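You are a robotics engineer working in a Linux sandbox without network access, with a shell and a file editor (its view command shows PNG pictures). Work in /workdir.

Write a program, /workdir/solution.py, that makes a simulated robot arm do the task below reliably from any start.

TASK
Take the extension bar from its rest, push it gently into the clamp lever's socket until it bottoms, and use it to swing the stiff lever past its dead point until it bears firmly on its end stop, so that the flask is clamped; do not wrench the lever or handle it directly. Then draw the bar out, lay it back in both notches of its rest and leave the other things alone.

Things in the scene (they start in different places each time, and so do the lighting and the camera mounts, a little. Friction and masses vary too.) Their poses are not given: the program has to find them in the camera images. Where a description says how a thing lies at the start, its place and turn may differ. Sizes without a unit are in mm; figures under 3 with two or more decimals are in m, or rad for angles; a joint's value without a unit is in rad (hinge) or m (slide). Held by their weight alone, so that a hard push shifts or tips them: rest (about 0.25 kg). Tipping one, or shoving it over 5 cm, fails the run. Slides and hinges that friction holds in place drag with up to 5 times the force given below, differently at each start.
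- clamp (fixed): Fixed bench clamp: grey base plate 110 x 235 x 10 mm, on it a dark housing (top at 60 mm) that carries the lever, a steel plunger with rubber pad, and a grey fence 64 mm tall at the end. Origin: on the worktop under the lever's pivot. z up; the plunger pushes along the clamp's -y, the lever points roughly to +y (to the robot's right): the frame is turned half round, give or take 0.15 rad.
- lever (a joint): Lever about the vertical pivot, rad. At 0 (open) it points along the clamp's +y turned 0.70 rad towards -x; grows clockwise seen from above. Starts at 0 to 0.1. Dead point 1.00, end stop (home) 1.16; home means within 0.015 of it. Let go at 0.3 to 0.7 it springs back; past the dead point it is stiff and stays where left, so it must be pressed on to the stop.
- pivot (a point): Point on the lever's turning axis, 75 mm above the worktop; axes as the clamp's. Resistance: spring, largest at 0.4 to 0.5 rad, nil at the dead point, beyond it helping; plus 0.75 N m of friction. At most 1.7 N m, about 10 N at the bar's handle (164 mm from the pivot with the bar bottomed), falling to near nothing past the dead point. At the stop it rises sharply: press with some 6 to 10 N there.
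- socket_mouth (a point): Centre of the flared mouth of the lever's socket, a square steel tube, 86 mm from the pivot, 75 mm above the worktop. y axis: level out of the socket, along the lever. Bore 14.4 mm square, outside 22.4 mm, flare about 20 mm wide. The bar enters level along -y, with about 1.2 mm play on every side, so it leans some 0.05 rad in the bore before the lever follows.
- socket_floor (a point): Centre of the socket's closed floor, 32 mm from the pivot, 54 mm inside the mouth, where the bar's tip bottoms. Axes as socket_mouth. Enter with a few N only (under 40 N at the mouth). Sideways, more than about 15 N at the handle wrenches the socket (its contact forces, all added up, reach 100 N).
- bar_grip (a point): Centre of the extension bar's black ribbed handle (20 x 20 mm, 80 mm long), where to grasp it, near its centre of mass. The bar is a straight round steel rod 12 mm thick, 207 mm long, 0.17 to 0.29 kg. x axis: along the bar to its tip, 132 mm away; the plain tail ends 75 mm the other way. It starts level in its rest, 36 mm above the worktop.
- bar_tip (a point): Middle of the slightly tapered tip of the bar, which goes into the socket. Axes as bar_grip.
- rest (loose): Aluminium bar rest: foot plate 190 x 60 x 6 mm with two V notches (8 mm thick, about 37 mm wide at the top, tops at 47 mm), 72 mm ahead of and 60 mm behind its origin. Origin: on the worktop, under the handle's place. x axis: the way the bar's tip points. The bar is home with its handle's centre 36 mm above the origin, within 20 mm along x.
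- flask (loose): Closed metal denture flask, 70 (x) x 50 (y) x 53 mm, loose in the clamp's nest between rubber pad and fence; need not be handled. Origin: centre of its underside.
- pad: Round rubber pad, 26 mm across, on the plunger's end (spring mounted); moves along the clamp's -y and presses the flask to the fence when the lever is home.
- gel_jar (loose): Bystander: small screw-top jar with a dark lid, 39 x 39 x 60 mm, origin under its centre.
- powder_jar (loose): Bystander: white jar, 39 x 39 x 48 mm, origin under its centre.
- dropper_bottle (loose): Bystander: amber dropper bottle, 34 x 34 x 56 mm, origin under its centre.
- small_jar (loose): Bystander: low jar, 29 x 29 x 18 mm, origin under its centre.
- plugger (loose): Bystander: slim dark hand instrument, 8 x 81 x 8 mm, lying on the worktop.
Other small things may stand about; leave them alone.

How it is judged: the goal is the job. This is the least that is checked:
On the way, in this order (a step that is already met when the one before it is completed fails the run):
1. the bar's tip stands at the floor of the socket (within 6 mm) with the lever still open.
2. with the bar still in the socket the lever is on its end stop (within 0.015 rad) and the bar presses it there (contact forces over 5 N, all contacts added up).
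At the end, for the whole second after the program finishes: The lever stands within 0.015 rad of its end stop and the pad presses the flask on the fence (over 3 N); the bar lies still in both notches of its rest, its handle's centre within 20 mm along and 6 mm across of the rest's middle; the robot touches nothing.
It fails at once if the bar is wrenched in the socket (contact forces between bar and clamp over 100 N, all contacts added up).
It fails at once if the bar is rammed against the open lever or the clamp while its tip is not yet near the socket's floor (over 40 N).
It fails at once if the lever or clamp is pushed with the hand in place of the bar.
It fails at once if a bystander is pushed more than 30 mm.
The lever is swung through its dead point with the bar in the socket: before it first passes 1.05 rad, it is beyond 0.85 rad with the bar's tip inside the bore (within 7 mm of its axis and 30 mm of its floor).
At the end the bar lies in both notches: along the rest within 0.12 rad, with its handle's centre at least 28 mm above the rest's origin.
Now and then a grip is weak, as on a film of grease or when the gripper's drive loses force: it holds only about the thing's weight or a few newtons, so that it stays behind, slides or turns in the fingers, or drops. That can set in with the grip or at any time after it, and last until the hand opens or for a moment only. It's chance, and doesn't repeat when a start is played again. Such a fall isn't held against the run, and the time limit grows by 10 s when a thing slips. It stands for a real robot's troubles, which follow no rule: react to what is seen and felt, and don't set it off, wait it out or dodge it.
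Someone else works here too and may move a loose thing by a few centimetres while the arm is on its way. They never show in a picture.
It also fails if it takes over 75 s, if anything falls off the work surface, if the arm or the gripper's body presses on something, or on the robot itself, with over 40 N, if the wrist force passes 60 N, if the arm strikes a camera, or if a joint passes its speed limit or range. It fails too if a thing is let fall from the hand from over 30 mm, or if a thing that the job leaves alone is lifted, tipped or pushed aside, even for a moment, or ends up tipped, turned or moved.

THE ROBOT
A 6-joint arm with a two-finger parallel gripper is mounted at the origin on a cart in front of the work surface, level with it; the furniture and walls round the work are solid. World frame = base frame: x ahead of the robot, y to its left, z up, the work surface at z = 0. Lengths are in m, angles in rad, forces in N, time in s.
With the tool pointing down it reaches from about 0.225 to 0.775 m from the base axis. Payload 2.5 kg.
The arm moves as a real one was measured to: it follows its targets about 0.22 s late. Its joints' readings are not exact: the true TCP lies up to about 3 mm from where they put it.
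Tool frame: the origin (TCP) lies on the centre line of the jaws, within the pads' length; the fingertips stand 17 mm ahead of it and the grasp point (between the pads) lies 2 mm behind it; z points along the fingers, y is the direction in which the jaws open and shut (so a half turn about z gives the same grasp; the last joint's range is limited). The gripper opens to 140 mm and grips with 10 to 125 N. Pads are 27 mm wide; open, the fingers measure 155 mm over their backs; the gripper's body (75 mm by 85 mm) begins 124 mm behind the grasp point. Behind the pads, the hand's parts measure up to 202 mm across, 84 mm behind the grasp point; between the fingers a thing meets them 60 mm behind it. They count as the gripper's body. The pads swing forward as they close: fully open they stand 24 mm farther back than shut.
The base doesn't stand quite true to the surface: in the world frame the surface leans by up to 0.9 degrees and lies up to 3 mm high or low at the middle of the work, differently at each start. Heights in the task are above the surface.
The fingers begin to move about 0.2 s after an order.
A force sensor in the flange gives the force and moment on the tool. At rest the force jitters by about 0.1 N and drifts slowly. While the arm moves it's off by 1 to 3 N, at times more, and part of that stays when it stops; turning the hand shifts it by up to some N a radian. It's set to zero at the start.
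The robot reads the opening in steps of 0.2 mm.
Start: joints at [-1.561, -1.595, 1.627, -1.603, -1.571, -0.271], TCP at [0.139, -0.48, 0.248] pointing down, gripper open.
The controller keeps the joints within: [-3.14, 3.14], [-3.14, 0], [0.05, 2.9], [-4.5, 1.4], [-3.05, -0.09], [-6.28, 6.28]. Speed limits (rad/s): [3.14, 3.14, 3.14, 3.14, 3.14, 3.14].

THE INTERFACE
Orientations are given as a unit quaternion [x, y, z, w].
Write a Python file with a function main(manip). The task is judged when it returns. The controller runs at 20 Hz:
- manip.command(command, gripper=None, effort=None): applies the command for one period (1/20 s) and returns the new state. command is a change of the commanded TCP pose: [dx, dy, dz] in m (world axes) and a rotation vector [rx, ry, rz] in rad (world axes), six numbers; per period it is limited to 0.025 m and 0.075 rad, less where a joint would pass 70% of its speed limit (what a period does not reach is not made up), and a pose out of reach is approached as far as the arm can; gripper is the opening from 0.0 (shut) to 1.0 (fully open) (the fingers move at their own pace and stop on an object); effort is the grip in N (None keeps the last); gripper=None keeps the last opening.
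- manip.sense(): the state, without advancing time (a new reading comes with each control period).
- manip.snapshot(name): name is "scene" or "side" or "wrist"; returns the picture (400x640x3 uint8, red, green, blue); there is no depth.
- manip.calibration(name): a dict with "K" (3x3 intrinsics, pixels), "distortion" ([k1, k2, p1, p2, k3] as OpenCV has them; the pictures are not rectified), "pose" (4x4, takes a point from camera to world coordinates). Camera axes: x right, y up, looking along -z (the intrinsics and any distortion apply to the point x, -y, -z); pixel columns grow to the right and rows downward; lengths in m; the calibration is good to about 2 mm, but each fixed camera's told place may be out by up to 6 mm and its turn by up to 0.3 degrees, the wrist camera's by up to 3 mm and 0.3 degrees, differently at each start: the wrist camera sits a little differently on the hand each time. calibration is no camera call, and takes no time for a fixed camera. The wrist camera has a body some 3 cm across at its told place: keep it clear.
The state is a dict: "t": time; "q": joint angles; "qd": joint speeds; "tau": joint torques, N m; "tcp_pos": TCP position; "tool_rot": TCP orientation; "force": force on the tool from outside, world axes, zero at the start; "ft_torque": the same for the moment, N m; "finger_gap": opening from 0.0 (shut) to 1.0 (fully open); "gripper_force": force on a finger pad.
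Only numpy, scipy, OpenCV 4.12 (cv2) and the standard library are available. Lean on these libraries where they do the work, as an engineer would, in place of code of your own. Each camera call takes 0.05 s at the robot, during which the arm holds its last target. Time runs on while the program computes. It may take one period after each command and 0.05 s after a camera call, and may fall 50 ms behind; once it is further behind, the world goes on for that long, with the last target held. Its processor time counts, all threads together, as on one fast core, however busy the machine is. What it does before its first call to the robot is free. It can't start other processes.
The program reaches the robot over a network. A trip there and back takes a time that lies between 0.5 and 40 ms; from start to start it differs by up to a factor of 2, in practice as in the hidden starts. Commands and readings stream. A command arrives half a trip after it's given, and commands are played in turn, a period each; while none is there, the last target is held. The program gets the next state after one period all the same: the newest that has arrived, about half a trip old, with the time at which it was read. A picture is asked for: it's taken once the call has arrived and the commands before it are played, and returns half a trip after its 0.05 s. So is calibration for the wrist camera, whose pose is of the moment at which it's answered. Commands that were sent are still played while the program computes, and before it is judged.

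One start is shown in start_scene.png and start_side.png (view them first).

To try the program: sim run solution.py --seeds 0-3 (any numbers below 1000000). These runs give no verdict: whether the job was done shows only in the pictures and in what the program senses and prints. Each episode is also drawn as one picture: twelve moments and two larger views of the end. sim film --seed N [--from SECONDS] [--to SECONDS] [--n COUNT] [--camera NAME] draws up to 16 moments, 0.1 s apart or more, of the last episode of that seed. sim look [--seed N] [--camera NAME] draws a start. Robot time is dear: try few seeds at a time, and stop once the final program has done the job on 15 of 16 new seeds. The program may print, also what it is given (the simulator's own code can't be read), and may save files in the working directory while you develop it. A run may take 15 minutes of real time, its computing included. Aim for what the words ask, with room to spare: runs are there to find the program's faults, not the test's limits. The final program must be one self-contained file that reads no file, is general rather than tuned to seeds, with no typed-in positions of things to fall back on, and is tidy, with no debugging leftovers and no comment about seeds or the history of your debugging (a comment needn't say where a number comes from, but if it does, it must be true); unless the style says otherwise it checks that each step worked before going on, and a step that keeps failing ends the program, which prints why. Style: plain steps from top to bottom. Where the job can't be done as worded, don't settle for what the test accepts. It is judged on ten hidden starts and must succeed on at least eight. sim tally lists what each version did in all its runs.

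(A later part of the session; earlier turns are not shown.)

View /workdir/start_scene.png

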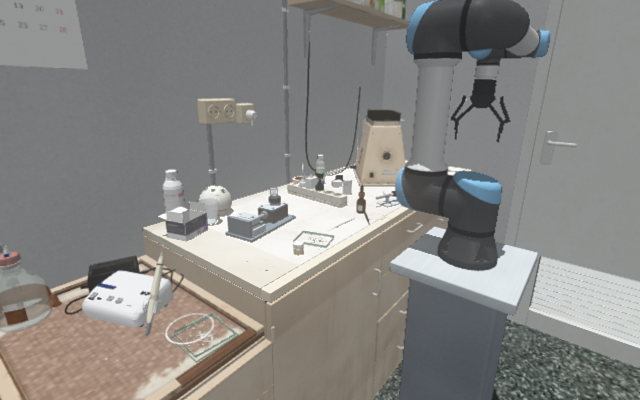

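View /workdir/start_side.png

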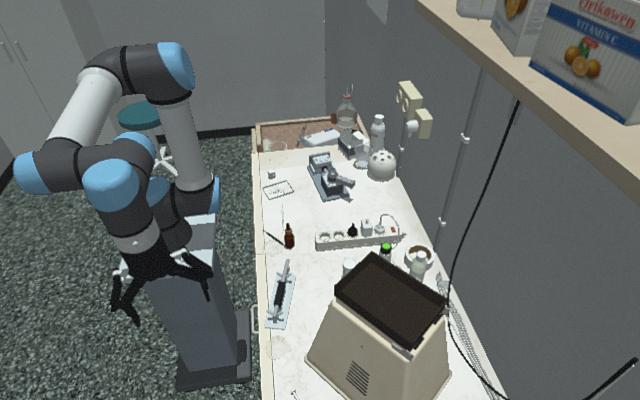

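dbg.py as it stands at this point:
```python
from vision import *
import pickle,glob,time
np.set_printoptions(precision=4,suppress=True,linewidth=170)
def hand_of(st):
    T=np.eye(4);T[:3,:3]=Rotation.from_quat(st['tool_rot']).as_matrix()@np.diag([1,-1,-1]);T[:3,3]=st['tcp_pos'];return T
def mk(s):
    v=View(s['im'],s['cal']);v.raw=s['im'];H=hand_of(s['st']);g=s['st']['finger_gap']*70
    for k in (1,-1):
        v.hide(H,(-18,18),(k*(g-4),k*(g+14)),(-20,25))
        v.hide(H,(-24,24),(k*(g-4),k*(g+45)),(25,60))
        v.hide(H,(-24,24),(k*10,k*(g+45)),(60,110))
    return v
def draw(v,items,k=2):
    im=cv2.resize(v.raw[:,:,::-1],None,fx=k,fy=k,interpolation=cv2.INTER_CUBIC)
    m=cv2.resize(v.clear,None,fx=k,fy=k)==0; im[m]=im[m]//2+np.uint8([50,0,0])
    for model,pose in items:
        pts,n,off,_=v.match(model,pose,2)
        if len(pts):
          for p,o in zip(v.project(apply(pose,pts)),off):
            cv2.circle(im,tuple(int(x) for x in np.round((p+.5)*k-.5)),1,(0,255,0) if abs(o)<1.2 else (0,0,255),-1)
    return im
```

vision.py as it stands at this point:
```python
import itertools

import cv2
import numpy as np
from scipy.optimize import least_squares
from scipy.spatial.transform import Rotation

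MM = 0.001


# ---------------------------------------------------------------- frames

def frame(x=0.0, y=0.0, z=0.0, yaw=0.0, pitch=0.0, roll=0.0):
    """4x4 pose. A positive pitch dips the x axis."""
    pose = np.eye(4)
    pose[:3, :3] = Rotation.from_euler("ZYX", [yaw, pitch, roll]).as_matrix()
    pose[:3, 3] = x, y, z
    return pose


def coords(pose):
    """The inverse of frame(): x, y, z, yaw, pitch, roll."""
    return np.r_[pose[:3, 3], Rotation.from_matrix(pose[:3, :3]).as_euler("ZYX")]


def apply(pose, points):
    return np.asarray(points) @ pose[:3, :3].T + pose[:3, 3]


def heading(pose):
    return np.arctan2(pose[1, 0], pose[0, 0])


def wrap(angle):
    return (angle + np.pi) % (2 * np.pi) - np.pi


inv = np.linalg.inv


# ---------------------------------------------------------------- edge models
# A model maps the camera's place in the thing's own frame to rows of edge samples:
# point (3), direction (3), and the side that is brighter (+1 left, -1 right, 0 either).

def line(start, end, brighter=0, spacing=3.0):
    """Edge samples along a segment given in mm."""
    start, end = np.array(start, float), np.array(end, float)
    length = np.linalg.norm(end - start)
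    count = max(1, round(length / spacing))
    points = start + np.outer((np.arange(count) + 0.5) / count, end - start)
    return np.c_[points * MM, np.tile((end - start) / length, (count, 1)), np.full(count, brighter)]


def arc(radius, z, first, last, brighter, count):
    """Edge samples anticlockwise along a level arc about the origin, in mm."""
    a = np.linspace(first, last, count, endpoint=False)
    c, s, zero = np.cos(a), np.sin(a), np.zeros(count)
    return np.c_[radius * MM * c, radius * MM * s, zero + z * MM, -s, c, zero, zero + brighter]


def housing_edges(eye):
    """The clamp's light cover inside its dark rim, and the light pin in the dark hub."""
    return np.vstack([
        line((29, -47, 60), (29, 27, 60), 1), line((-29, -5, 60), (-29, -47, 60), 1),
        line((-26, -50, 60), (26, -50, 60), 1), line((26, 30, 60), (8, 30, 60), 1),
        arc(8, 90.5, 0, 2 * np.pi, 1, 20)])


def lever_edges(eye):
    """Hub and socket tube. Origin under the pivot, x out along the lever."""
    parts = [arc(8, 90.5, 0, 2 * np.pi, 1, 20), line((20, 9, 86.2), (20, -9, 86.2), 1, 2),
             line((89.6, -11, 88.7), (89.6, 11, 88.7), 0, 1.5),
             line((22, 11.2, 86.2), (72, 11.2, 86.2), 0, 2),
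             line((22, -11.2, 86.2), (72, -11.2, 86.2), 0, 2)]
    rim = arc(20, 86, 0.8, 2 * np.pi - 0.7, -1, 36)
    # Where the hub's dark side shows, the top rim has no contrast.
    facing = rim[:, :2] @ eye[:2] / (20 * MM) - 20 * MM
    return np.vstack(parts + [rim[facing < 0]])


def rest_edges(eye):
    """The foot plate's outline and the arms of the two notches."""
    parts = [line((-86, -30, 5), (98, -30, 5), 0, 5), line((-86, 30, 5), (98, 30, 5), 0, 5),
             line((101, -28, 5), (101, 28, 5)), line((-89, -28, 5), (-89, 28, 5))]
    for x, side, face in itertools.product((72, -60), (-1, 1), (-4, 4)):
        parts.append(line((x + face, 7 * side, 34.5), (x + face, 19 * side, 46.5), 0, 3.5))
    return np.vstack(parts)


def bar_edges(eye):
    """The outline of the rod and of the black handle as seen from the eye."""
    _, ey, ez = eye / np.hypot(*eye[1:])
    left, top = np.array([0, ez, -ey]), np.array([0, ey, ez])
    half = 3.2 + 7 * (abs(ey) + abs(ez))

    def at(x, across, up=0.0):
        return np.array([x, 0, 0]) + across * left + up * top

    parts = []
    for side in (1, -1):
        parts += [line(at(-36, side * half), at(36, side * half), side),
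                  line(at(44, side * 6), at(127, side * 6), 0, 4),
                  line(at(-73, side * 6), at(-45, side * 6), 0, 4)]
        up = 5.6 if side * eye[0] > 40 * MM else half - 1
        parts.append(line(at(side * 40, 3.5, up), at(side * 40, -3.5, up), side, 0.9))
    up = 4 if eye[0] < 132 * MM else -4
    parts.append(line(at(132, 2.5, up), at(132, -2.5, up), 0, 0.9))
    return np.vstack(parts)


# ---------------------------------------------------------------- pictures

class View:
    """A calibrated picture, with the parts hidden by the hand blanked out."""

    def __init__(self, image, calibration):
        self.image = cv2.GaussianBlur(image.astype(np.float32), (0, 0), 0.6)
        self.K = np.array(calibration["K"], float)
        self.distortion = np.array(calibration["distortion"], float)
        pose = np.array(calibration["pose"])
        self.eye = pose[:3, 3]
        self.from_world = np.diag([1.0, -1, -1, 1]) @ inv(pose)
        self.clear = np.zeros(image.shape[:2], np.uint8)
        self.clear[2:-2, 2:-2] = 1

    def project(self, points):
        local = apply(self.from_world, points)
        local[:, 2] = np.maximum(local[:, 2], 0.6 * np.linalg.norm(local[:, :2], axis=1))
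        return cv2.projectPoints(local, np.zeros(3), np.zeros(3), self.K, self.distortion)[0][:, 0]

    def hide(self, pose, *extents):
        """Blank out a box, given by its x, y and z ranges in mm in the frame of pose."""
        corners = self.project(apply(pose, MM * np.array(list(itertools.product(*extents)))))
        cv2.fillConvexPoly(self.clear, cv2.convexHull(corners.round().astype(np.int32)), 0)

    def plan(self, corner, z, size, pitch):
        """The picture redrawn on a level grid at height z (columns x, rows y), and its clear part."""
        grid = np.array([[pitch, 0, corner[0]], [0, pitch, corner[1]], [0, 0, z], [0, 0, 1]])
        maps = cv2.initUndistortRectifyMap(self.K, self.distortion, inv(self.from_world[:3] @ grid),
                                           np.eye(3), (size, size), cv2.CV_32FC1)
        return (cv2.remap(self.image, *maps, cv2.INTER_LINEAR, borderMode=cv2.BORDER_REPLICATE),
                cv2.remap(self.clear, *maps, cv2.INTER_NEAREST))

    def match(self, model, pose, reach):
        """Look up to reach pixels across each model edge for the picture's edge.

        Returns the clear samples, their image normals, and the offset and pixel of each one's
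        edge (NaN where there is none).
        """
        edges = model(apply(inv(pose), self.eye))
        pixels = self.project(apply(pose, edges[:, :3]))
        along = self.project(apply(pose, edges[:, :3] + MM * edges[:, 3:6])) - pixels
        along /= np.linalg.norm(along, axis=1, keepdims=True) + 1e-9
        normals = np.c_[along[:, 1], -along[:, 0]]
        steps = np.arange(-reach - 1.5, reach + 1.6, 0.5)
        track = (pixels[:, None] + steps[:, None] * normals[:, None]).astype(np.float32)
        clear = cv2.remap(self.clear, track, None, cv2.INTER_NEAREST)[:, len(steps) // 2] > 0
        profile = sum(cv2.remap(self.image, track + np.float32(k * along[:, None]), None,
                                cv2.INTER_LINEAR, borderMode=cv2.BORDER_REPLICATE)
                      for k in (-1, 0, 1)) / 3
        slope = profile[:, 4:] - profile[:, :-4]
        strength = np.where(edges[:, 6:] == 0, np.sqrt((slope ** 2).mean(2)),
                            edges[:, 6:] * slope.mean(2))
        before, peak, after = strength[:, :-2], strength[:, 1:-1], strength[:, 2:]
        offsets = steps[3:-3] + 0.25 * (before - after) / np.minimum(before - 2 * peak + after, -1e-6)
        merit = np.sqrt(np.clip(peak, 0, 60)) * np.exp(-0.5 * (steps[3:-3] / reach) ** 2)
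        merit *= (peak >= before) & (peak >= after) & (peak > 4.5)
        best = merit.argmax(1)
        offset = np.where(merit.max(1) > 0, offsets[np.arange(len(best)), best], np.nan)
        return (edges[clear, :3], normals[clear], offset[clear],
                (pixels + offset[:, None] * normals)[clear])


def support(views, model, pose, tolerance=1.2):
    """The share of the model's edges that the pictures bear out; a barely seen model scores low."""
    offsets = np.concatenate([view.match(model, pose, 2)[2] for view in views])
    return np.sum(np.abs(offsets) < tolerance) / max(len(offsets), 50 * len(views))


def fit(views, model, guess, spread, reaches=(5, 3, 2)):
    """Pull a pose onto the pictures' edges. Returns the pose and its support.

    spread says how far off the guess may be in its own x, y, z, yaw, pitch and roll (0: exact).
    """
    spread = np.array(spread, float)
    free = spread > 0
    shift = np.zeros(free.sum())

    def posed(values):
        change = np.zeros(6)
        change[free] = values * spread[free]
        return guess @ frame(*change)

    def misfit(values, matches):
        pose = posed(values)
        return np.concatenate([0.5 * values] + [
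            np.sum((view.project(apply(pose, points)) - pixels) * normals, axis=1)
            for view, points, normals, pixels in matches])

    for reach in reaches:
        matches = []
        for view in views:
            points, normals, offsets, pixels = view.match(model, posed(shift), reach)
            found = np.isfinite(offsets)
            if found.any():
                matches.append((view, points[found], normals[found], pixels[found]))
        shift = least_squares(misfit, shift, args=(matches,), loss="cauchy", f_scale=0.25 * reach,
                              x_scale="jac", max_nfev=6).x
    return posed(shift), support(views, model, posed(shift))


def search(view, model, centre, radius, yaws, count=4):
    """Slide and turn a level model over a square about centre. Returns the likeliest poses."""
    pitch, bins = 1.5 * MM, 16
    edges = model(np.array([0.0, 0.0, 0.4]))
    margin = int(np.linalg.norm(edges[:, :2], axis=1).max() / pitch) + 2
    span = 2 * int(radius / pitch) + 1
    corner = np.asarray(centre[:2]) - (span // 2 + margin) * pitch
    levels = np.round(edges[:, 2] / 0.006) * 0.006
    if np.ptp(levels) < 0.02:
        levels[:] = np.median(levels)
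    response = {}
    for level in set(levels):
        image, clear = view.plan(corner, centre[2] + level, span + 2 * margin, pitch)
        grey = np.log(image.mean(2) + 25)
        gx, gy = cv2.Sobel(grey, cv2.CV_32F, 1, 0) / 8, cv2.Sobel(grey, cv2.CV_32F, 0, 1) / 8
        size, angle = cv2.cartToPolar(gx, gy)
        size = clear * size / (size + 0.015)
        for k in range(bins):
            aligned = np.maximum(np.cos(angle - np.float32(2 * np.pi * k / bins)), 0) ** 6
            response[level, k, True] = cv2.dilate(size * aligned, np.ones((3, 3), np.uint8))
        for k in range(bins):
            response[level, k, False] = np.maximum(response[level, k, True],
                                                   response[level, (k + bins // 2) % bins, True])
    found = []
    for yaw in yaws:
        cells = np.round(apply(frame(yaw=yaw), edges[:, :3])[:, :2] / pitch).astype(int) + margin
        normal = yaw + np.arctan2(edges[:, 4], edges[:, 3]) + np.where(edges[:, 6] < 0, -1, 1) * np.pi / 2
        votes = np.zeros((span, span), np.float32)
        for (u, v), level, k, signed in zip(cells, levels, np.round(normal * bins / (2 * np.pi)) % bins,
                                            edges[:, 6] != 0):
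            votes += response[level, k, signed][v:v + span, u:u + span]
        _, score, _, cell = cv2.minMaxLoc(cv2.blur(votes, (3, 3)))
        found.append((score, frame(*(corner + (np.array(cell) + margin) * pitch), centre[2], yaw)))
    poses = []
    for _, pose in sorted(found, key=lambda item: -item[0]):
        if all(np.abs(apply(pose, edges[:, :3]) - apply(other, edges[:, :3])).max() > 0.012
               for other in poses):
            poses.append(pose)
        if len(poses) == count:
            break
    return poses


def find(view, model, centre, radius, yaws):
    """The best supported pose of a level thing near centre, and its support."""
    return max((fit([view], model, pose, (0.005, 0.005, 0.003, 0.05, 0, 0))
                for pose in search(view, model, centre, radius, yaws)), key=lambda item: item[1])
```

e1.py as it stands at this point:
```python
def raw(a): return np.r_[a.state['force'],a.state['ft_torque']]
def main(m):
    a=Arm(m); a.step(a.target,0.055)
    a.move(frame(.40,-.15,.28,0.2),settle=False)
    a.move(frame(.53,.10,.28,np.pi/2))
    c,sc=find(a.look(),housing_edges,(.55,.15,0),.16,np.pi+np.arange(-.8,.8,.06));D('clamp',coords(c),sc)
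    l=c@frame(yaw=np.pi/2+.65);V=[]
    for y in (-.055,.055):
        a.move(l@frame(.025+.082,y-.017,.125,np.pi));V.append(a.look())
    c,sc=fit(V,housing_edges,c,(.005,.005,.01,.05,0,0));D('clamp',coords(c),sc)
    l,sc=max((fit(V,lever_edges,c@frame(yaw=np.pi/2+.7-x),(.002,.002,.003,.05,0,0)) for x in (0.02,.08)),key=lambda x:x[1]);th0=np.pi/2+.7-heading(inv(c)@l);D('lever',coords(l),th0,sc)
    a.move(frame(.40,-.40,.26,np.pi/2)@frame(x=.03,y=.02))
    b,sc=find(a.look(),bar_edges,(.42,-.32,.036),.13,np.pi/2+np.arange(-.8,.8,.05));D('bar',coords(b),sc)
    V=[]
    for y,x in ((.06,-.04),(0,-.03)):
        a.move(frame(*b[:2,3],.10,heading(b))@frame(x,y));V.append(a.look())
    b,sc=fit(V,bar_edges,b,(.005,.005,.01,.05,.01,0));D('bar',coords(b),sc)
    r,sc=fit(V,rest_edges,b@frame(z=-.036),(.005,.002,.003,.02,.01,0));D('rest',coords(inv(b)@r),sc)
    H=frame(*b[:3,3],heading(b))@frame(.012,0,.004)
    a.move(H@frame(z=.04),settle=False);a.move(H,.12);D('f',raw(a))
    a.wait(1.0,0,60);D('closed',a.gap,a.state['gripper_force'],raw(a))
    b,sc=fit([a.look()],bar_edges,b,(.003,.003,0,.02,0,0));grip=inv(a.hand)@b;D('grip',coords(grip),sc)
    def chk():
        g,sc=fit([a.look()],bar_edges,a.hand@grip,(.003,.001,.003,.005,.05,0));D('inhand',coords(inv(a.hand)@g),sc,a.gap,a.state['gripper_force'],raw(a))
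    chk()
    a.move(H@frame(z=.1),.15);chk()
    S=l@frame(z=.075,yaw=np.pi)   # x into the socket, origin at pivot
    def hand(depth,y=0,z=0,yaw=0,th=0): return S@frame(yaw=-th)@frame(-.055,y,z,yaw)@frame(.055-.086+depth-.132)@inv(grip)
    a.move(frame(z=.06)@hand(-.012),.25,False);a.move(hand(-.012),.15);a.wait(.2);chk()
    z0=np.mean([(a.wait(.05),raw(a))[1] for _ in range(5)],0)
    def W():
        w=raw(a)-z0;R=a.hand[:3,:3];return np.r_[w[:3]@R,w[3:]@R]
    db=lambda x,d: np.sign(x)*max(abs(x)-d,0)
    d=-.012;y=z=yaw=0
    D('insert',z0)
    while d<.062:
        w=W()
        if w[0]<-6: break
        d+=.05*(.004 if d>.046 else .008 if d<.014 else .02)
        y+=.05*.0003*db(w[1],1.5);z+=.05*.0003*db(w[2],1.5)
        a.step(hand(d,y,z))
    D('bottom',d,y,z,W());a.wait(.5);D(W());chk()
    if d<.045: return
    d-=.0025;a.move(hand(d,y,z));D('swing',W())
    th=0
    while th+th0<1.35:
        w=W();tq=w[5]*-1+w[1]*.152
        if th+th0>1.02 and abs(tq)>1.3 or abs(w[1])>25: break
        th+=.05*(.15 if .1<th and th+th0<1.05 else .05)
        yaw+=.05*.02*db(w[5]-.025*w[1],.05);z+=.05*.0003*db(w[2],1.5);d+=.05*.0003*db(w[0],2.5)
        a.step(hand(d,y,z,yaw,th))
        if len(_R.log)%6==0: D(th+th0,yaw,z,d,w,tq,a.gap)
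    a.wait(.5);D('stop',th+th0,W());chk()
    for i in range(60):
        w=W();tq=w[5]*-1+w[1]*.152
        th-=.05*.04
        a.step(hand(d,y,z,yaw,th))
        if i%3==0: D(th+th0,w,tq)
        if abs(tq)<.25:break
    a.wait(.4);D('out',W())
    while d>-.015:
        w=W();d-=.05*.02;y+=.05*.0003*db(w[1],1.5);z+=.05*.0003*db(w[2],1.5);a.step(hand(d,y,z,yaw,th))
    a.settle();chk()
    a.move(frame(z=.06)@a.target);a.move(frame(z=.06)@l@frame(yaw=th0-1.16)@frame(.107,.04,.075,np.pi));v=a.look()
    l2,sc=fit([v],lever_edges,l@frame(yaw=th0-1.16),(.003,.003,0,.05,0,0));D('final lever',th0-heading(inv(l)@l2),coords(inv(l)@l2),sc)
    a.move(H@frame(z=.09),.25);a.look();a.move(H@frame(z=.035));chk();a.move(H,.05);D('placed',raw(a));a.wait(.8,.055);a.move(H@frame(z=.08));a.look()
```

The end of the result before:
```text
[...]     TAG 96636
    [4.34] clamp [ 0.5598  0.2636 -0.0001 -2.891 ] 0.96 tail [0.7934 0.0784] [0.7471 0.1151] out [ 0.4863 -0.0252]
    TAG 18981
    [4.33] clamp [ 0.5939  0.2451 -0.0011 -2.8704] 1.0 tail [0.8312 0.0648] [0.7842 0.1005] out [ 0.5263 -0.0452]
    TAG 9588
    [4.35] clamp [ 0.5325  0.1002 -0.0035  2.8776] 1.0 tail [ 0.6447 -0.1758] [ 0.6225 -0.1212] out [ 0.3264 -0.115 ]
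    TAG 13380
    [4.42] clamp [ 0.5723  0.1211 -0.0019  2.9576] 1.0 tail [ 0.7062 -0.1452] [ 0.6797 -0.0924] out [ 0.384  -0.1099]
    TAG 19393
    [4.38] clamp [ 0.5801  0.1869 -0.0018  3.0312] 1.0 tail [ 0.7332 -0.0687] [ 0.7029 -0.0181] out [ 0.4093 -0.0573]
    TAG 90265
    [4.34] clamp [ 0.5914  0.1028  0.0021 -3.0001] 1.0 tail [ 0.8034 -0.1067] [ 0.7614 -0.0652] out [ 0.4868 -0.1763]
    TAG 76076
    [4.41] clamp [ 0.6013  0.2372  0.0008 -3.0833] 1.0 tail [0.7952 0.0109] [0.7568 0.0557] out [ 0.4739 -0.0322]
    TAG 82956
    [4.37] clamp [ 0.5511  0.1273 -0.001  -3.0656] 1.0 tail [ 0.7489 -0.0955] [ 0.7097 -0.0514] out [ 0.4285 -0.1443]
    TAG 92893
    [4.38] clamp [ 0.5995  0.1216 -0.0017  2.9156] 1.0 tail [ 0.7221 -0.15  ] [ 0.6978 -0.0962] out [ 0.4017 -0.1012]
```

```bash
cd /workdir; cat > e2.py <<'E'
def main(m):
    a=Arm(m); a.step(a.target,0.0)
    a.move(frame(.40,-.15,.28,0.2),settle=False)
    a.move(frame(.618,-.07,.2,np.pi/2),settle=False)
    for x,z in ((.618,.066),(.640,.070),(.665,.070),(.692,.070),(.712,.070),(.735,.070),(.712,.092),(.735,.092),(.76,.070)):
        y=-.085
        a.move(frame(x,y,z+.017,np.pi/2)); f=a.state['ft_torque'].copy()
        while y>-.135 and np.linalg.norm(a.state['ft_torque']-f)<.3:
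            y-=.0007; a.step(frame(x,y,z+.017,np.pi/2))
        D(x,z,'face y',a.hand[1,3]-.0135,a.state['ft_torque']-f)
        a.move(frame(x,-.085,z+.017,np.pi/2),settle=False)
    a.move(frame(.712,-.085,.17,np.pi/2),settle=False)
    for x,y in ((.712,-.125),(.74,-.15)):
        a.move(frame(x,y,.17,np.pi/2)); f=a.state['force'].copy(); z=.17
        while z>.09 and np.linalg.norm(a.state['force']-f)<4:
            z-=.0007; a.step(frame(x,y,z,np.pi/2))
        D(x,y,'tips at',a.hand[2,3]-.017,a.state['force']-f)
        a.move(frame(x,y,.17,np.pi/2),settle=False)
E
cat vision.py robot.py e2.py rec.py > x2.py; sim run x2.py --seeds 16
cat > t3.py <<'E'
from dbg import *
import vision
rows=[]
def grp(e): return lambda eye:e
for f in sorted(glob.glob('d/r_*.pkl')):
    S=pickle.load(open(f,'rb'))['shots']
    if len(S)!=4: continue
    V=[mk(s) for s in S]
    c,sc=find(V[1],housing_edges,(.55,.15,0),.18,np.pi+np.arange(-.8,.8,.06))
    cover=lambda e:housing_edges(e)[:-20]
    c,sc=fit(V[2:],cover,c,(.005,.005,.01,.05,0,0))
    l,s2=max((fit(V[2:],lever_edges,c@frame(yaw=np.pi/2+.7-x),(.002,.002,.003,.05,0,0)) for x in (0.02,.08)),key=lambda x:x[1])
    l[:3,3]=c[:3,3]
    r=[np.pi/2+.7-heading(inv(c)@l),sc,s2]
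    for g,sp in ((grp(arc(8,90.5,0,6.283,1,20)),(.003,.003,.005,0,0,0)),(lambda e:(lambda r:r[r[:,:2]@e[:2]/.02-.02<0])(arc(20,86,.8,5.58,-1,36)),(.003,.003,.005,0,0,0)),
       (grp(np.vstack([line((22,11.2,86.2),(72,11.2,86.2),0,2),line((22,-11.2,86.2),(72,-11.2,86.2),0,2),line((20,9,86.2),(20,-9,86.2),1,2),line((89.6,-11,88.7),(89.6,11,88.7),0,1.5)])),(.003,.003,.005,.03,0,0))):
        p,s=fit(V[2:],g,l,sp,(3,2,2)); r+=list(coords(inv(l)@p)[:3]*1e3)
    r.append(heading(inv(l)@p))
    res=[]
    for v in V[2:]:
      for g in (line((22,11.2,86.2),(72,11.2,86.2),0,2),line((22,-11.2,86.2),(72,-11.2,86.2),0,2),line((20,9,86.2),(20,-9,86.2),1,2),line((89.6,-11,88.7),(89.6,11,88.7),0,1.5),arc(8,90.5,0,6.283,1,20)):
        res.append(np.nanmean(v.match(grp(g),p,2)[2]))
    rows.append(r+res)
np.set_printoptions(precision=2,linewidth=200);rows=np.array(rows);rows[:,0]*=100;rows[:,12]*=100
print(rows);print(np.nanmedian(rows,0));print(np.nanstd(rows,0))
E
python3 t3.py
```

```text
seed 16: ran (50.4 s)
  peaks (forces smoothed over 0.04 s; joint_speed as a share of its limit): {'wrist_N': 16.04, 'joint_speed': 0.31}
  printed:
    TAG 19393
    [6.00] 0.618 0.066 face y -0.1164 [0.6942 0.0037 0.0095]
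    [11.10] 0.64 0.07 face y -0.1459 [ 0.0202 -0.0163  0.0124]
    [13.50] 0.665 0.07 face y -0.1079 [ 1.2928  0.0829 -0.0167]
    [18.55] 0.692 0.07 face y -0.1459 [ 0.0079 -0.0096  0.006 ]
    [22.00] 0.712 0.07 face y -0.1227 [ 0.6304  0.0447 -0.0226]
    [27.00] 0.735 0.07 face y -0.1444 [ 0.9368 -0.0527 -0.0176]
    [30.95] 0.712 0.092 face y -0.1298 [ 0.6857 -0.0019 -0.0057]
    [35.95] 0.735 0.092 face y -0.1444 [ 0.766  -0.0556 -0.0058]
    [41.10] 0.76 0.07 face y -0.1459 [ 0.0528 -0.0032  0.0231]
    [45.40] 0.712 -0.125 tips at 0.1268 [ 0.4946 -0.59    4.4332]
    [48.60] 0.74 -0.15 tips at 0.134 [-1.5753 -0.4424  7.7424]
seed 16 drawn, picture: /workdir/pics/film_26_16.png
1 run
[[ 0.36  0.74  0.76  0.08  0.42  1.69  0.09  0.16  3.11  0.73  0.29  5.67 -0.09 -0.77  0.12 -1.04 -0.05  0.89  0.01  0.61 -0.39 -0.29  0.86]
 [ 4.04  0.75  0.85  0.12 -0.31  1.26  0.15 -0.43  2.96  0.7  -0.31  5.12 -0.36 -0.6  -0.03 -0.51 -0.05  0.79 -0.1   0.65 -0.25 -0.28  0.8 ]
 [ 0.81  0.78  0.86 -0.08  0.1   1.22 -0.04 -0.06  2.54  0.67 -0.    5.05 -0.26 -0.4  -0.01 -0.89 -0.25  0.75  0.03  0.38 -0.58  0.15  0.85]
 [ 7.63  0.76  0.89  0.51 -0.08  1.58  0.32 -0.24  2.79  0.82 -0.16  4.74 -0.18 -0.58  0.08 -0.37  0.02  0.72 -0.05  0.43 -0.18 -0.31  0.55]
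 [ 4.01  0.75  0.81 -0.25 -0.53  1.26 -0.07 -0.62  2.89  0.57 -0.64  5.36 -0.41 -0.55  0.1  -1.1  -0.13  0.89 -0.13  0.63 -0.71  0.01  0.93]
 [ 6.77  0.73  0.78  0.38 -0.51  1.72  0.22 -0.77  3.49  0.89 -0.54  4.87 -0.43 -0.58  0.04 -0.94  0.1   0.82 -0.1   0.58 -0.33 -1.03  0.88]
 [ 3.65  0.8   0.89  0.31  0.24  1.48  0.09  0.16  2.47  0.72  0.1   4.    0.21 -0.65  0.32 -0.81 -0.12  0.72 -0.15  0.11 -0.24 -1.03  0.58]
 [ 2.73  0.82  0.85 -0.02 -0.44  1.05 -0.01 -0.44  2.35  1.01 -0.6   4.3  -0.14 -0.68  0.19 -1.09 -0.25  0.71 -0.26  0.45 -1.5  -0.01  0.71]
 [ 7.37  0.76  0.86 -0.16 -0.38  1.75  0.01 -0.5   3.   -0.29 -0.07  3.97 -0.81 -0.07  0.32 -0.16  0.28  0.68 -0.49  0.31  0.64  0.01  0.63]
 [ 6.09  0.73  0.88  0.04 -0.57  0.72  0.12 -0.61  2.49  0.96 -0.53  4.03 -0.41 -0.44  0.1  -1.12 -0.28  0.75 -0.22  0.51 -1.27 -0.19  0.8 ]
 [ 5.56  0.75  0.89 -0.57 -0.1   1.51 -0.6  -0.42  3.39 -0.49 -0.21  5.08 -0.59 -0.26  0.48 -0.32 -0.44  0.52 -0.31  0.77  0.13  0.02  0.64]
 [ 3.62  0.73  0.81 -0.32 -0.06  1.36 -0.2  -0.33  3.44  0.66 -0.07  5.4  -0.62 -0.59  0.22 -1.26 -0.01  0.79 -0.32  0.78 -0.96 -0.69  0.93]
 [ 6.85  0.78  0.79 -0.57  0.02  1.58 -0.43 -0.12  2.79  0.22 -0.1   6.08 -0.2  -0.62  0.   -0.84 -0.03  0.83 -0.07  0.55 -0.66 -0.51  0.7 ]]
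[ 4.04  0.75  0.85 -0.02 -0.1   1.48  0.01 -0.42  2.89  0.7  -0.16  5.05 -0.36 -0.58  0.1  -0.89 -0.05  0.75 -0.13  0.55 -0.39 -0.28  0.8 ]
[2.29 0.03 0.04 0.32 0.3  0.28 0.24 0.28 0.37 0.44 0.28 0.64 0.25 0.18 0.15 0.34 0.18 0.09 0.14 0.18 0.55 0.38 0.13]
```

```bash
cd /workdir; cat > t3.py <<'E'
from dbg import *
rows=[]
def grp(e): return lambda eye:e
def zg(V,model,T):
    def P(pts,e,x):
        return apply(T,pts+np.c_[-e[:,4]*x[1],e[:,3]*x[1],np.full(len(e),x[0])])
    x=np.zeros(2)
    for reach in (3,2):
        M=[]
        for v in V:
            e=model(apply(inv(T),v.eye));e2=e.copy();e2[:,:3]=apply(inv(T),P(e[:,:3],e,x))
            pts,n,off,px=v.match(grp(e2),T,reach); idx=[np.abs(e2[:,:3]-p).sum(1).argmin() for p in pts];ok=np.isfinite(off)
            M.append((v,e[idx][ok],n[ok],px[ok]))
        if min(len(m[1]) for m in M)<3: return [np.nan]*2
        x=least_squares(lambda y:np.concatenate([((v.project(P(e[:,:3],e,y*MM))-px)*n).sum(1) for v,e,n,px in M]+[y*.02]),x/MM,loss='cauchy',f_scale=.4).x*MM
    return list(x*1e3)
for f in sorted(glob.glob('d/r_*.pkl')):
    S=pickle.load(open(f,'rb'))['shots']
    if len(S)!=4: continue
    V=[mk(s) for s in S]
    c,sc=find(V[1],housing_edges,(.55,.15,0),.18,np.pi+np.arange(-.8,.8,.06))
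    l,s2=max((fit(V[2:],lever_edges,c@frame(yaw=np.pi/2+.7-x),(.002,.002,.003,.05,0,0)) for x in (0.02,.08)),key=lambda x:x[1])
    c=frame(*l[:3,3],heading(c));c,_=fit(V[2:],housing_edges,c@frame(z=-.003),(0,0,0,.02,0,0));c[2,3]=l[2,3]
    r=[l[2,3]*1e3]
    r+=zg(V[2:],lambda e:np.vstack([line((29,-30,58),(29,27,58),1),line((-29,-5,58),(-29,-30,58),1),line((26,30,58),(8,30,58),1)]),c)
    for g in (grp(arc(8,89.5,0,6.283,1,20)),lambda e:(lambda r:r[r[:,:2]@e[:2]/.02-.02<0])(arc(20,85,.8,5.58,-1,36)),grp(line((22,11.2,86.2),(72,11.2,86.2),0,2)),grp(line((72,-11.2,86.2),(22,-11.2,86.2),0,2))):
        r+=zg(V[2:],g,l)
    for g in (line((20,9,86.2),(20,-9,86.2),1,2),line((89.6,-11,88.7),(89.6,11,88.7),0,1.5)): r+=zg(V[2:],grp(g),l)[1:]
    rows.append(r)
np.set_printoptions(precision=2,linewidth=200);rows=np.array(rows)
print(rows);print(np.nanmedian(rows,0));print(np.nanstd(rows,0))
E
python3 t3.py
```

```text
[[  1.31  -0.44   0.45  -0.54   0.38  -4.36  -1.15  -0.4   -0.14  -2.03  -0.53  -1.22  -2.51]
 [  2.9   -1.52   0.24  -0.31   0.39  -4.13  -1.27   0.33  -0.09  -0.95  -0.23  -0.81 -10.21]
 [  2.17  -1.97   0.2   -0.74   0.39  -3.67  -0.88   0.14  -0.     0.17  -0.04  -0.65  -2.36]
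 [  3.76  -0.82   0.21  -0.44   0.24  -2.83  -0.92   0.37  -0.15  -0.34  -0.19   0.79   3.78]
 [  8.29  -2.37   0.52   0.28   0.37  -3.25  -1.06   0.07  -0.14  -0.35  -0.18  -0.6    0.25]
 [  6.16  -2.81   0.14  -0.71   0.45  -2.45  -0.83   0.22  -0.1   -0.6   -0.2     nan    nan]
 [  1.23   0.2   -0.1    0.13   0.3   -2.85  -0.98  -0.18  -0.17   0.53  -0.21  -0.56    nan]
 [  3.49  -1.99   0.32  -0.11   0.37  -2.48  -0.8    0.15  -0.16  -0.23  -0.19   0.12   1.47]
 [ -3.63  -1.8    0.24   0.12   0.32  -1.98  -0.67   0.77  -0.3   -0.03  -0.25   1.96   2.21]
 [  6.3   -1.64   0.4   -0.15   0.38  -2.98  -0.98   0.03  -0.15  -0.18  -0.15  -0.43  -1.75]
 [  2.75  -3.36   0.17  -0.73   0.28  -1.92  -0.77   1.19  -0.31   0.53  -0.34  -0.2   -0.95]
 [  1.44  -2.28   0.25  -0.15   0.41  -2.25  -0.84   0.25  -0.25   0.1   -0.27  -1.31 -21.62]
 [  4.58  -3.35   0.19  -0.98   0.36  -4.67  -1.1    0.3   -0.05  -0.03  -0.06  -0.32   5.11]]
[ 2.9  -1.97  0.24 -0.31  0.37 -2.85 -0.92  0.22 -0.15 -0.18 -0.2  -0.5  -0.95]
[2.84 1.01 0.15 0.38 0.05 0.87 0.16 0.38 0.09 0.64 0.12 0.86 7.2 ]
```

```bash
cd /workdir; python3 - <<'E'
s=open('vision.py').read()
a=s.index('def housing_edges');b=s.index('def rest_edges')
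s=s[:a]+'''def housing_edges(eye):
    """The clamp's light cover inside its dark rim, and the light pin in the dark hub."""
    return np.vstack([
        line((28.8, -47, 59), (28.8, 27, 59), 1), line((-28.8, -5, 59), (-28.8, -47, 59), 1),
        line((-26, -49.8, 59), (26, -49.8, 59), 1), line((26, 29.8, 59), (8, 29.8, 59), 1),
        arc(7.65, 92, 0, 2 * np.pi, 1, 20)])


def lever_edges(eye):
    """Pin, hub and the top of the socket tube. Origin under the pivot, x out along the lever."""
    parts = [arc(7.65, 92, 0, 2 * np.pi, 1, 24), line((19.7, 9, 88), (19.7, -9, 88), 1, 2),
             line((90.3, -11, 91), (90.3, 11, 91), 0, 2),
             line((22, 11, 88.8), (76, 11, 88.8), 0, 2), line((22, -11, 88.8), (76, -11, 88.8), 0, 2)]
    rim = arc(20.9, 84.8, 0.8, 2 * np.pi - 0.7, -1, 36)
    # Where the hub's dark side shows, its top rim has no contrast.
    return np.vstack(parts + [rim[np.sum((eye[:2] - rim[:, :2]) * rim[:, :2], axis=1) < 0]])


'''+s[b:]
s=s.replace('peak > 4.5','peak > 3.3')
open('vision.py','w').write(s)
s=open('e1.py').read()
s=s[:s.index("    S=l@frame")]
s=s.replace("0.055)","0.045)").replace(".025+.082",".035+.082").replace("((.06,-.04),(0,-.03))","((.07,.0),(0,.0))").replace(".012,0,.004",".012,0,.006").replace("0,60)","0,90)")
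s+='''    S=l@frame(z=.075,yaw=np.pi)
    def hand(d,y=0,z=0,p=0): return S@frame(-.078,y,z,0,p)@frame(d-.008-.132)@inv(grip)
    a.move(frame(z=.06)@hand(-.012),.25,False);a.move(hand(-.012),.15);a.wait(.2);chk()
    z0=np.mean([(a.wait(.05),raw(a))[1] for _ in range(5)],0)
    def W():
        w=raw(a)-z0;R=a.hand[:3,:3];return np.r_[w[:3]@R,w[3:]@R]
    def probe(d,p,zc,axis=2):
        out=[]
        a.move(hand(d,0,zc,p),.02)
        for s in (1,-1):
            w0=W();u=0;rec=[]
            while abs(u)<.004:
                u+=s*.00007;a.step(hand(d,u*(axis==1),zc+u*(axis==2),p));w=W()-w0
                pos=apply(inv(S),apply(a.hand@grip,[.132+.008-d,0,0]))[axis]
                f=w[4] if axis==2 else w[3]
                rec.append((pos,f))
                if abs(f)>.2:break
            rec=np.array(rec);k=np.abs(rec[:,1])>.05
            c=np.polyfit(rec[k,1],rec[k,0],1) if k.sum()>1 else (np.nan,np.nan)
            out+=[c[1]*1e3,c[0]*1e3]
            a.move(hand(d,0,zc,p),.02)
        D('probe',axis,d,p,np.array(out),'centre',(out[0]+out[2])/2,'play',out[0]-out[2]);return (out[0]+out[2])/2e3
    zc=probe(.02,0,0);probe(.02,0,zc,1)
    probe(.025,.07,zc+.0005);probe(.035,.05,zc+.0005);probe(.05,.03,zc+.0005)
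    a.move(hand(.05,0,zc));chk()
'''
open('e3.py','w').write(s)
E
cat vision.py robot.py e3.py rec.py > x3.py; sim run x3.py --seeds 12-13;  sim run x3.py --seeds 16
```

```text
seed 12: ran (42.6 s, 0.53 s of it while the program computed)
  peaks (forces smoothed over 0.04 s; joint_speed as a share of its limit): {'wrist_N': 9.39, 'joint_speed': 0.37}
  printed:
    TAG 96636
    [3.96] clamp [ 0.5597  0.263   0.0022 -2.8934  0.      0.    ] 0.96
    [7.12] clamp [ 0.5608  0.2626  0.0002 -2.9003  0.      0.    ] 0.9675
    [7.19] lever [ 0.5608  0.2625  0.0011 -0.6969  0.      0.    ] 0.0674 0.9469
    [10.29] bar [ 0.3929 -0.296   0.0369  1.3393  0.      0.    ] 1.0
    [13.01] bar [ 0.3939 -0.2965  0.0402  1.3392  0.0001  0.    ] 0.9648
    [13.07] rest [ 0.0031  0.0004 -0.0361  0.0025  0.0193  0.    ] 0.8622
    [14.77] f [ 3.1076 -0.0275  0.2073  0.0064  0.1494 -0.0654]
    [15.77] closed 0.0155 89.7704 [ 2.0722  1.1148  5.7957  0.4266  0.3766 -0.0628]
    [15.82] grip [-0.012   0.0004 -0.0063 -0.0029 -0.0004  0.0006] 0.8873
    [15.88] inhand [-0.0121  0.0005 -0.0072 -0.0046 -0.0197  0.0006] 0.9155 0.0155 89.7706 [ 2.248   0.8611  5.539   0.4235  0.3795 -0.0494]
    [17.58] inhand [-0.0121  0.0005 -0.0072 -0.0054 -0.0196  0.0006] 0.9577 0.0155 88.9646 [ 3.1481 -0.195  -3.3676 -0.0119  0.0897 -0.0556]
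    [21.69] inhand [-0.0122  0.0005 -0.0075 -0.0041 -0.016   0.0006] 1.0 0.0155 88.9394 [ 2.5144  1.7919 -2.0954 -0.0969  0.1212 -0.0159]
    [26.89] probe 2 0.02 0 [ 0.3943 -1.8834  0.4466  2.3331] centre 0.4204 play -0.0523
    [28.84] probe 1 0.02 0 [-0.0586 -0.9059  0.1407 -0.7127] centre 0.041 play -0.1993
    [32.74] probe 2 0.025 0.07 [ 1.249  -2.6713  1.3469  4.1182] centre 1.298 play -0.0979
    [36.54] probe 2 0.035 0.05 [ 1.2483 -2.3714  1.4154  3.6139] centre 1.3319 play -0.1671
    [40.34] probe 2 0.05 0.03 [ 1.3101 -2.341   1.3632  3.1754] centre 1.3366 play -0.0531
    [41.25] inhand [-0.0114  0.0004 -0.0056 -0.006  -0.0429  0.0006] 0.6761 0.0155 89.443 [ 3.0004  0.7249  2.5404 -0.4206  0.1479  0.0283]
seed 13: ran (52.53 s, 0.49 s of it while the program computed)
  peaks (forces smoothed over 0.04 s; joint_speed as a share of its limit): {'wrist_N': 13.71, 'joint_speed': 0.37}
  printed:
    TAG 18981
    [3.96] clamp [ 0.5937  0.2445  0.0016 -2.8743  0.      0.    ] 1.0
    [7.12] clamp [ 0.5935  0.2451  0.0011 -2.8727  0.      0.    ] 0.9744
    [7.21] lever [ 0.5938  0.245   0.0009 -0.676   0.      0.    ] 0.0741 0.9431
    [10.23] bar [ 0.4079 -0.2767  0.0374  1.3242  0.      0.    ] 0.9327
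    [13.10] bar [ 0.4079 -0.278   0.0383  1.3271 -0.0162 -0.    ] 0.9196
    [13.18] rest [-0.0003 -0.0003 -0.0417 -0.0023  0.0253 -0.    ] 0.7136
    [14.88] f [ 7.0708 -3.3036  0.2515 -0.0144  0.001   0.2273]
    [15.88] closed 0.0155 89.8778 [ 6.7063 -1.2272  5.3455  0.3909  0.2949  0.2223]
    [15.94] grip [-0.0124 -0.0017 -0.0063 -0.0033 -0.0166  0.0006] 0.8088
    [15.99] inhand [-0.0125 -0.0015 -0.0074 -0.0045 -0.0273  0.0006] 0.8529 0.0155 89.8787 [ 6.6768 -1.2207  5.2586  0.3853  0.2892  0.2218]
    [17.65] inhand [-0.0125 -0.0016 -0.0075 -0.0051 -0.0268  0.0006] 0.942 0.0155 89.1985 [ 6.8389 -2.5223 -1.4832 -0.0065 -0.0004  0.2203]
    [21.71] inhand [-0.0126 -0.0015 -0.008  -0.0045 -0.0262  0.0006] 0.9706 0.0155 89.204 [ 7.5867  1.4412 -0.9658  0.0175  0.0066  0.1826]
    [28.26] probe 2 0.02 0 [ 0.6347 -0.4572  0.483   3.0211] centre 0.5588 play 0.1517
    [32.56] probe 1 0.02 0 [ 0.0192 -0.9934  0.0227 -0.6415] centre 0.0209 play -0.0035
    [38.61] probe 2 0.025 0.07 [ 1.7389 -1.4835  1.4444  5.4746] centre 1.5916 play 0.2945
    [44.26] probe 2 0.035 0.05 [ 1.6574 -0.9899  1.5929  4.6319] centre 1.6252 play 0.0645
    [49.96] probe 2 0.05 0.03 [ 1.8551 -0.4703  1.622   3.6413] centre 1.7385 play 0.2331
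    [51.17] inhand [-0.0119 -0.0017 -0.0068 -0.0047 -0.0518  0.0006] 0.6667 0.0155 89.7654 [10.7363 -1.2447  3.9475 -0.5067 -0.6352  0.1666]
seed 12 drawn, picture: /workdir/pics/film_28_12.png
seed 13 drawn, picture: /workdir/pics/film_28_13.png
2 run
seed 16: ran (46.46 s, 0.36 s of it while the program computed)
  peaks (forces smoothed over 0.04 s; joint_speed as a share of its limit): {'wrist_N': 8.95, 'joint_speed': 0.35}
  printed:
    TAG 19393
    [3.89] clamp [0.5798 0.1868 0.0016 3.0301 0.     0.    ] 1.0
    [6.80] clamp [0.5812 0.1866 0.0014 3.0281 0.     0.    ] 0.9917
    [6.85] lever [ 0.5813  0.1865  0.002  -0.9868  0.      0.    ] 0.0026 0.9633
    [9.57] bar [ 0.3999 -0.3598  0.042   1.3626  0.      0.    ] 0.7857
    [12.23] bar [ 0.3992 -0.3599  0.0436  1.3673  0.0041 -0.    ] 0.8788
    [12.28] rest [-0.0026 -0.0002 -0.0341 -0.0007 -0.0083  0.    ] 0.8703
    [13.93] f [ 1.4848  8.5551 -0.0415  0.3657 -0.0677  0.1866]
    [14.93] closed 0.0155 89.7887 [1.1957 9.753  5.1689 0.7335 0.0733 0.2048]
    [14.99] grip [-0.012   0.0004 -0.0063 -0.0027  0.0036  0.0006] 0.7324
    [15.04] inhand [-0.0121  0.0005 -0.0075 -0.0034 -0.013   0.0006] 0.8169 0.0155 89.7883 [1.2938 9.8357 4.7175 0.7375 0.0693 0.2017]
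    [16.65] inhand [-0.012   0.0005 -0.0074 -0.0033 -0.0154  0.0006] 0.831 0.0155 89.1904 [ 1.8756  8.8813 -2.5725  0.378  -0.0638  0.1882]
    [20.51] inhand [-0.0119  0.0003 -0.007  -0.003  -0.0207  0.0006] 0.9014 0.0155 89.1823 [-1.814   8.8482 -1.2829  0.3671  0.0317  0.2429]
    [26.41] probe 2 0.02 0 [ 0.3242 -0.9179  0.24    3.0005] centre 0.2821 play 0.0842
    [28.36] probe 1 0.02 0 [-0.1462 -1.1556  0.1145 -0.7354] centre -0.0158 play -0.2607
    [33.46] probe 2 0.025 0.07 [ 1.184  -2.4439  1.0305  6.1478] centre 1.1072 play 0.1535
    [38.66] probe 2 0.035 0.05 [ 1.1984 -1.6528  1.0997  5.3428] centre 1.149 play 0.0987
    [43.91] probe 2 0.05 0.03 [ 1.2967 -1.4962  1.0038  3.7267] centre 1.1503 play 0.2929
    [45.11] inhand [-0.0111  0.0003 -0.0057 -0.005  -0.0483  0.0006] 0.6901 0.0155 89.7419 [-0.9126  5.7532  3.2741 -0.1818 -0.1123  0.275 ]
seed 16 drawn, picture: /workdir/pics/film_29_16.png
1 run
```

```bash
cd /workdir; python3 - <<'E'
s=open('vision.py').read()
s=s.replace(', 59)',', 56.4)').replace('7.65, 92,','7.65, 89.4,').replace(', 88)',', 85.6)').replace(', 91)',', 88.6)').replace('88.8)','86.2)').replace('84.8','82.2')
open('vision.py','w').write(s)
s=open('e3.py').read()
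s=s.replace("""        a.move(hand(d,0,zc,p),.02)
        for s in""","""        a.move(hand(d,0,zc,p),.02);D('at',W())
        for s in""").replace("w0=W();","w0=0;").replace(">.2:break",">.3:break").replace(">.05\n",">.12\n").replace("if abs(f)>","if (f*s if axis==2 else -f*s)>").replace("k=np.abs(rec[:,1])>","k=rec[:,1]*(s if axis==2 else -s)>")
s=s.replace("probe(.025,.07,zc+.0005);probe(.035,.05,zc+.0005);probe(.05,.03,zc+.0005)","probe(.025,.07,zc);probe(.035,.05,zc);probe(.05,.02,zc)").replace(".00007",".0001")
open('e3.py','w').write(s)
E
cat vision.py robot.py e3.py rec.py > x3.py; sim run x3.py --seeds 12-13 | grep -vE "clamp|rest|closed"
```

```text
seed 12: ran (49.76 s, 0.43 s of it while the program computed)
  peaks (forces smoothed over 0.04 s; joint_speed as a share of its limit): {'wrist_N': 8.76, 'joint_speed': 0.37}
  printed:
    TAG 96636
    [7.11] lever [ 0.5608  0.2625  0.0035 -0.698   0.      0.    ] 0.0683 0.9469
    [10.15] bar [ 0.3929 -0.296   0.0369  1.3392  0.      0.    ] 1.0
    [12.97] bar [ 0.3939 -0.2965  0.0406  1.3393  0.0024  0.    ] 0.9596
    [14.72] f [ 3.1879  0.1131  0.2418  0.0066  0.1512 -0.0578]
    [15.78] grip [-0.012   0.0004 -0.0063 -0.0028  0.0019  0.0006] 0.831
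    [15.83] inhand [-0.0121  0.0005 -0.0073 -0.005  -0.0201  0.0006] 0.9155 0.0155 89.7372 [ 2.3018  0.9538  5.9612  0.4411  0.3972 -0.0513]
    [17.49] inhand [-0.0121  0.0005 -0.0074 -0.0052 -0.0204  0.0006] 0.9437 0.0155 88.9126 [ 2.6062 -0.4934 -3.2076 -0.0136  0.091  -0.0566]
    [21.55] inhand [-0.0123  0.0006 -0.0082 -0.0047 -0.0202  0.0006] 1.0 0.0155 88.8979 [ 2.6287  1.8521 -2.5215 -0.1018  0.1086 -0.0121]
    [24.00] at [-0.4885 -0.6446 -0.7794 -0.0036 -0.0273  0.0145]
    [28.10] probe 2 0.02 0 [ 1.8632  2.049  -0.5862  2.7257] centre 0.6385 play 2.4494
    [28.70] at [-0.0528 -0.3071  0.0222  0.011   0.0066 -0.005 ]
    [32.10] probe 1 0.02 0 [ 1.2946 -0.7971 -1.07   -0.7209] centre 0.1123 play 2.3646
    [33.35] at [-0.2537  0.1758 -0.8205 -0.0373 -0.2112  0.0056]
    [37.40] probe 2 0.025 0.07 [2.39   2.9427 1.4974 6.1417] centre 1.9437 play 0.8926
    [38.50] at [-0.0016  0.4938  0.3353 -0.0072 -0.1612  0.0069]
    [42.30] probe 2 0.035 0.05 [2.1239 2.1751 0.9773 4.9812] centre 1.5506 play 1.1467
    [43.65] at [-0.149  -0.3845  0.3545  0.0037 -0.089   0.001 ]
    [47.55] probe 2 0.05 0.02 [ 1.9233  1.4961 -0.2118  2.9352] centre 0.8557 play 2.1351
    [48.41] inhand [-0.0112  0.0004 -0.0058 -0.0084 -0.0438  0.0006] 0.6761 0.0155 88.9412 [ 2.2307  1.9014 -2.0992 -0.1095  0.0961 -0.027 ]
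seed 13: ran (48.28 s, 0.39 s of it while the program computed)
  peaks (forces smoothed over 0.04 s; joint_speed as a share of its limit): {'wrist_N': 7.8, 'joint_speed': 0.37}
  printed:
    TAG 18981
    [7.22] lever [ 0.5937  0.245   0.0036 -0.6761  0.      0.    ] 0.0743 0.935
    [10.26] bar [ 0.4079 -0.2767  0.0373  1.3245  0.      0.    ] 0.9327
    [13.07] bar [ 0.408  -0.278   0.0382  1.3274 -0.0162  0.    ] 0.9246
    [14.79] f [ 7.3606 -3.3444  0.1553  0.0073 -0.0091  0.2409]
    [15.85] grip [-0.0124 -0.0017 -0.0063 -0.003  -0.0165  0.0006] 0.7794
    [15.90] inhand [-0.0125 -0.0015 -0.0075 -0.0044 -0.0273  0.0006] 0.8824 0.0157 89.8837 [ 6.4476 -1.2601  5.1319  0.3979  0.2859  0.2175]
    [17.61] inhand [-0.0125 -0.0016 -0.0075 -0.0051 -0.0269  0.0006] 0.913 0.0155 89.2013 [ 6.7206 -2.4698 -1.724  -0.0117 -0.0039  0.2121]
    [21.62] inhand [-0.0126 -0.0015 -0.0079 -0.0048 -0.0279  0.0006] 0.9559 0.0155 89.2021 [ 7.6255  1.5885 -1.1779  0.0127  0.0099  0.1776]
    [24.62] at [-0.3836  0.8513 -1.3659 -0.0056 -0.0534 -0.0123]
    [28.72] probe 2 0.02 0 [ 2.1937  2.1676 -0.2356  3.0565] centre 0.979 play 2.4293
    [29.27] at [-0.3059  0.384  -0.7468 -0.0008 -0.0181 -0.0101]
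    [32.67] probe 1 0.02 0 [ 1.7528 -0.7168 -0.6197 -0.7278] centre 0.5665 play 2.3725
    [33.92] at [ 0.0875  0.2647 -0.2934  0.0036 -0.1748 -0.0017]
    [37.42] probe 2 0.025 0.07 [2.6444 2.6183 2.4798 6.8357] centre 2.5621 play 0.1646
    [38.52] at [-0.8043  0.4718  0.0198  0.0034 -0.0569 -0.0078]
    [41.52] probe 2 0.035 0.05 [2.1435 2.3367 2.0732 5.275 ] centre 2.1083 play 0.0703
    [42.87] at [-0.5085  0.2202 -0.302  -0.0109 -0.0624 -0.0078]
    [46.07] probe 2 0.05 0.02 [1.7756 1.6663 1.2114 4.1631] centre 1.4935 play 0.5642
    [46.98] inhand [-0.0118 -0.0018 -0.0062 -0.0061 -0.0442  0.0007] 0.6618 0.0155 89.2402 [ 8.1394  0.9857 -1.2485  0.0221  0.0147  0.173 ]
seed 12 drawn, picture: /workdir/pics/film_31_12.png
seed 13 drawn, picture: /workdir/pics/film_31_13.png
2 run
```

```bash
cd /workdir; cat > t4.py <<'E'
from dbg import *
for tag in (96636,18981):
    R=pickle.load(open(f'd/r_{tag}.pkl','rb'));mk_=R['marks']
    g=[frame(*m[1][1]) for m in mk_ if m[1][0]=='grip'][0];l=[frame(*m[1][1]) for m in mk_ if m[1][0]=='lever'][0];S=l@frame(z=.075,yaw=np.pi)
    ats=[m[0] for m in mk_ if m[1][0]=='at'];pr=[m for m in mk_ if m[1][0]=='probe']
    for t0,p in zip(ats,pr):
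        if p[1][1]==1: continue
        d=p[1][2];rec=[]
        for c,st in R['log']:
            if t0-.2<st['t']<p[0]:
                H=hand_of(st);rec.append((apply(inv(S),apply(H@g,[.14-d,0,0]))[2]*1e3,(st['ft_torque']@H[:3,:3])[1],st['force'][2]))
        rec=np.array(rec);b=np.round(rec[:,0]/.3).astype(int)
        print(tag,p[1][2:4]);print(' '.join(f"{k*.3:.1f}:{rec[b==k,1].mean():.2f}" for k in sorted(set(b))))
E
python3 t4.py
```

```text
96636 (0.02, 0)
-1.5:-0.36 -1.2:-0.25 -0.9:-0.16 -0.6:-0.05 -0.3:-0.03 0.0:-0.04 0.3:-0.04 0.6:-0.03 0.9:-0.03 1.2:-0.03 1.5:-0.03 1.8:-0.01 2.1:0.09 2.4:0.24 2.7:0.36
96636 (0.025, 0.07)
-0.6:-0.36 -0.3:-0.32 0.0:-0.26 0.3:-0.23 0.6:-0.22 0.9:-0.22 1.2:-0.23 1.5:-0.22 1.8:-0.20 2.1:-0.12 2.4:-0.01 2.7:0.08 3.0:0.18 3.3:0.29 3.6:0.38
96636 (0.035, 0.05)
-0.9:-0.37 -0.6:-0.35 -0.3:-0.28 0.0:-0.20 0.3:-0.16 0.6:-0.16 0.9:-0.17 1.2:-0.17 1.5:-0.17 1.8:-0.15 2.1:-0.04 2.4:0.10 2.7:0.23 3.0:0.36
96636 (0.05, 0.02)
-1.2:-0.37 -0.9:-0.26 -0.6:-0.17 -0.3:-0.09 0.0:-0.07 0.3:-0.10 0.6:-0.08 0.9:-0.08 1.2:-0.08 1.5:-0.09 1.8:-0.07 2.1:0.08 2.4:0.30 2.7:0.41
18981 (0.02, 0)
-1.5:-0.41 -1.2:-0.34 -0.9:-0.24 -0.6:-0.16 -0.3:-0.07 0.0:-0.05 0.3:-0.05 0.6:-0.05 0.9:-0.05 1.2:-0.04 1.5:-0.04 1.8:-0.05 2.1:-0.02 2.4:0.09 2.7:0.21 3.0:0.33
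18981 (0.025, 0.07)
0.0:-0.37 0.3:-0.35 0.6:-0.30 0.9:-0.22 1.2:-0.23 1.5:-0.23 1.8:-0.21 2.1:-0.16 2.4:-0.07 2.7:0.02 3.0:0.13 3.3:0.24 3.6:0.32
18981 (0.035, 0.05)
0.3:-0.35 0.6:-0.30 0.9:-0.14 1.2:-0.17 1.5:-0.18 1.8:-0.13 2.1:-0.04 2.4:0.09 2.7:0.21 3.0:0.33
18981 (0.05, 0.02)
-0.3:-0.39 0.0:-0.31 0.3:-0.24 0.6:-0.17 0.9:-0.09 1.2:-0.10 1.5:-0.09 1.8:0.02 2.1:0.17 2.4:0.37
```

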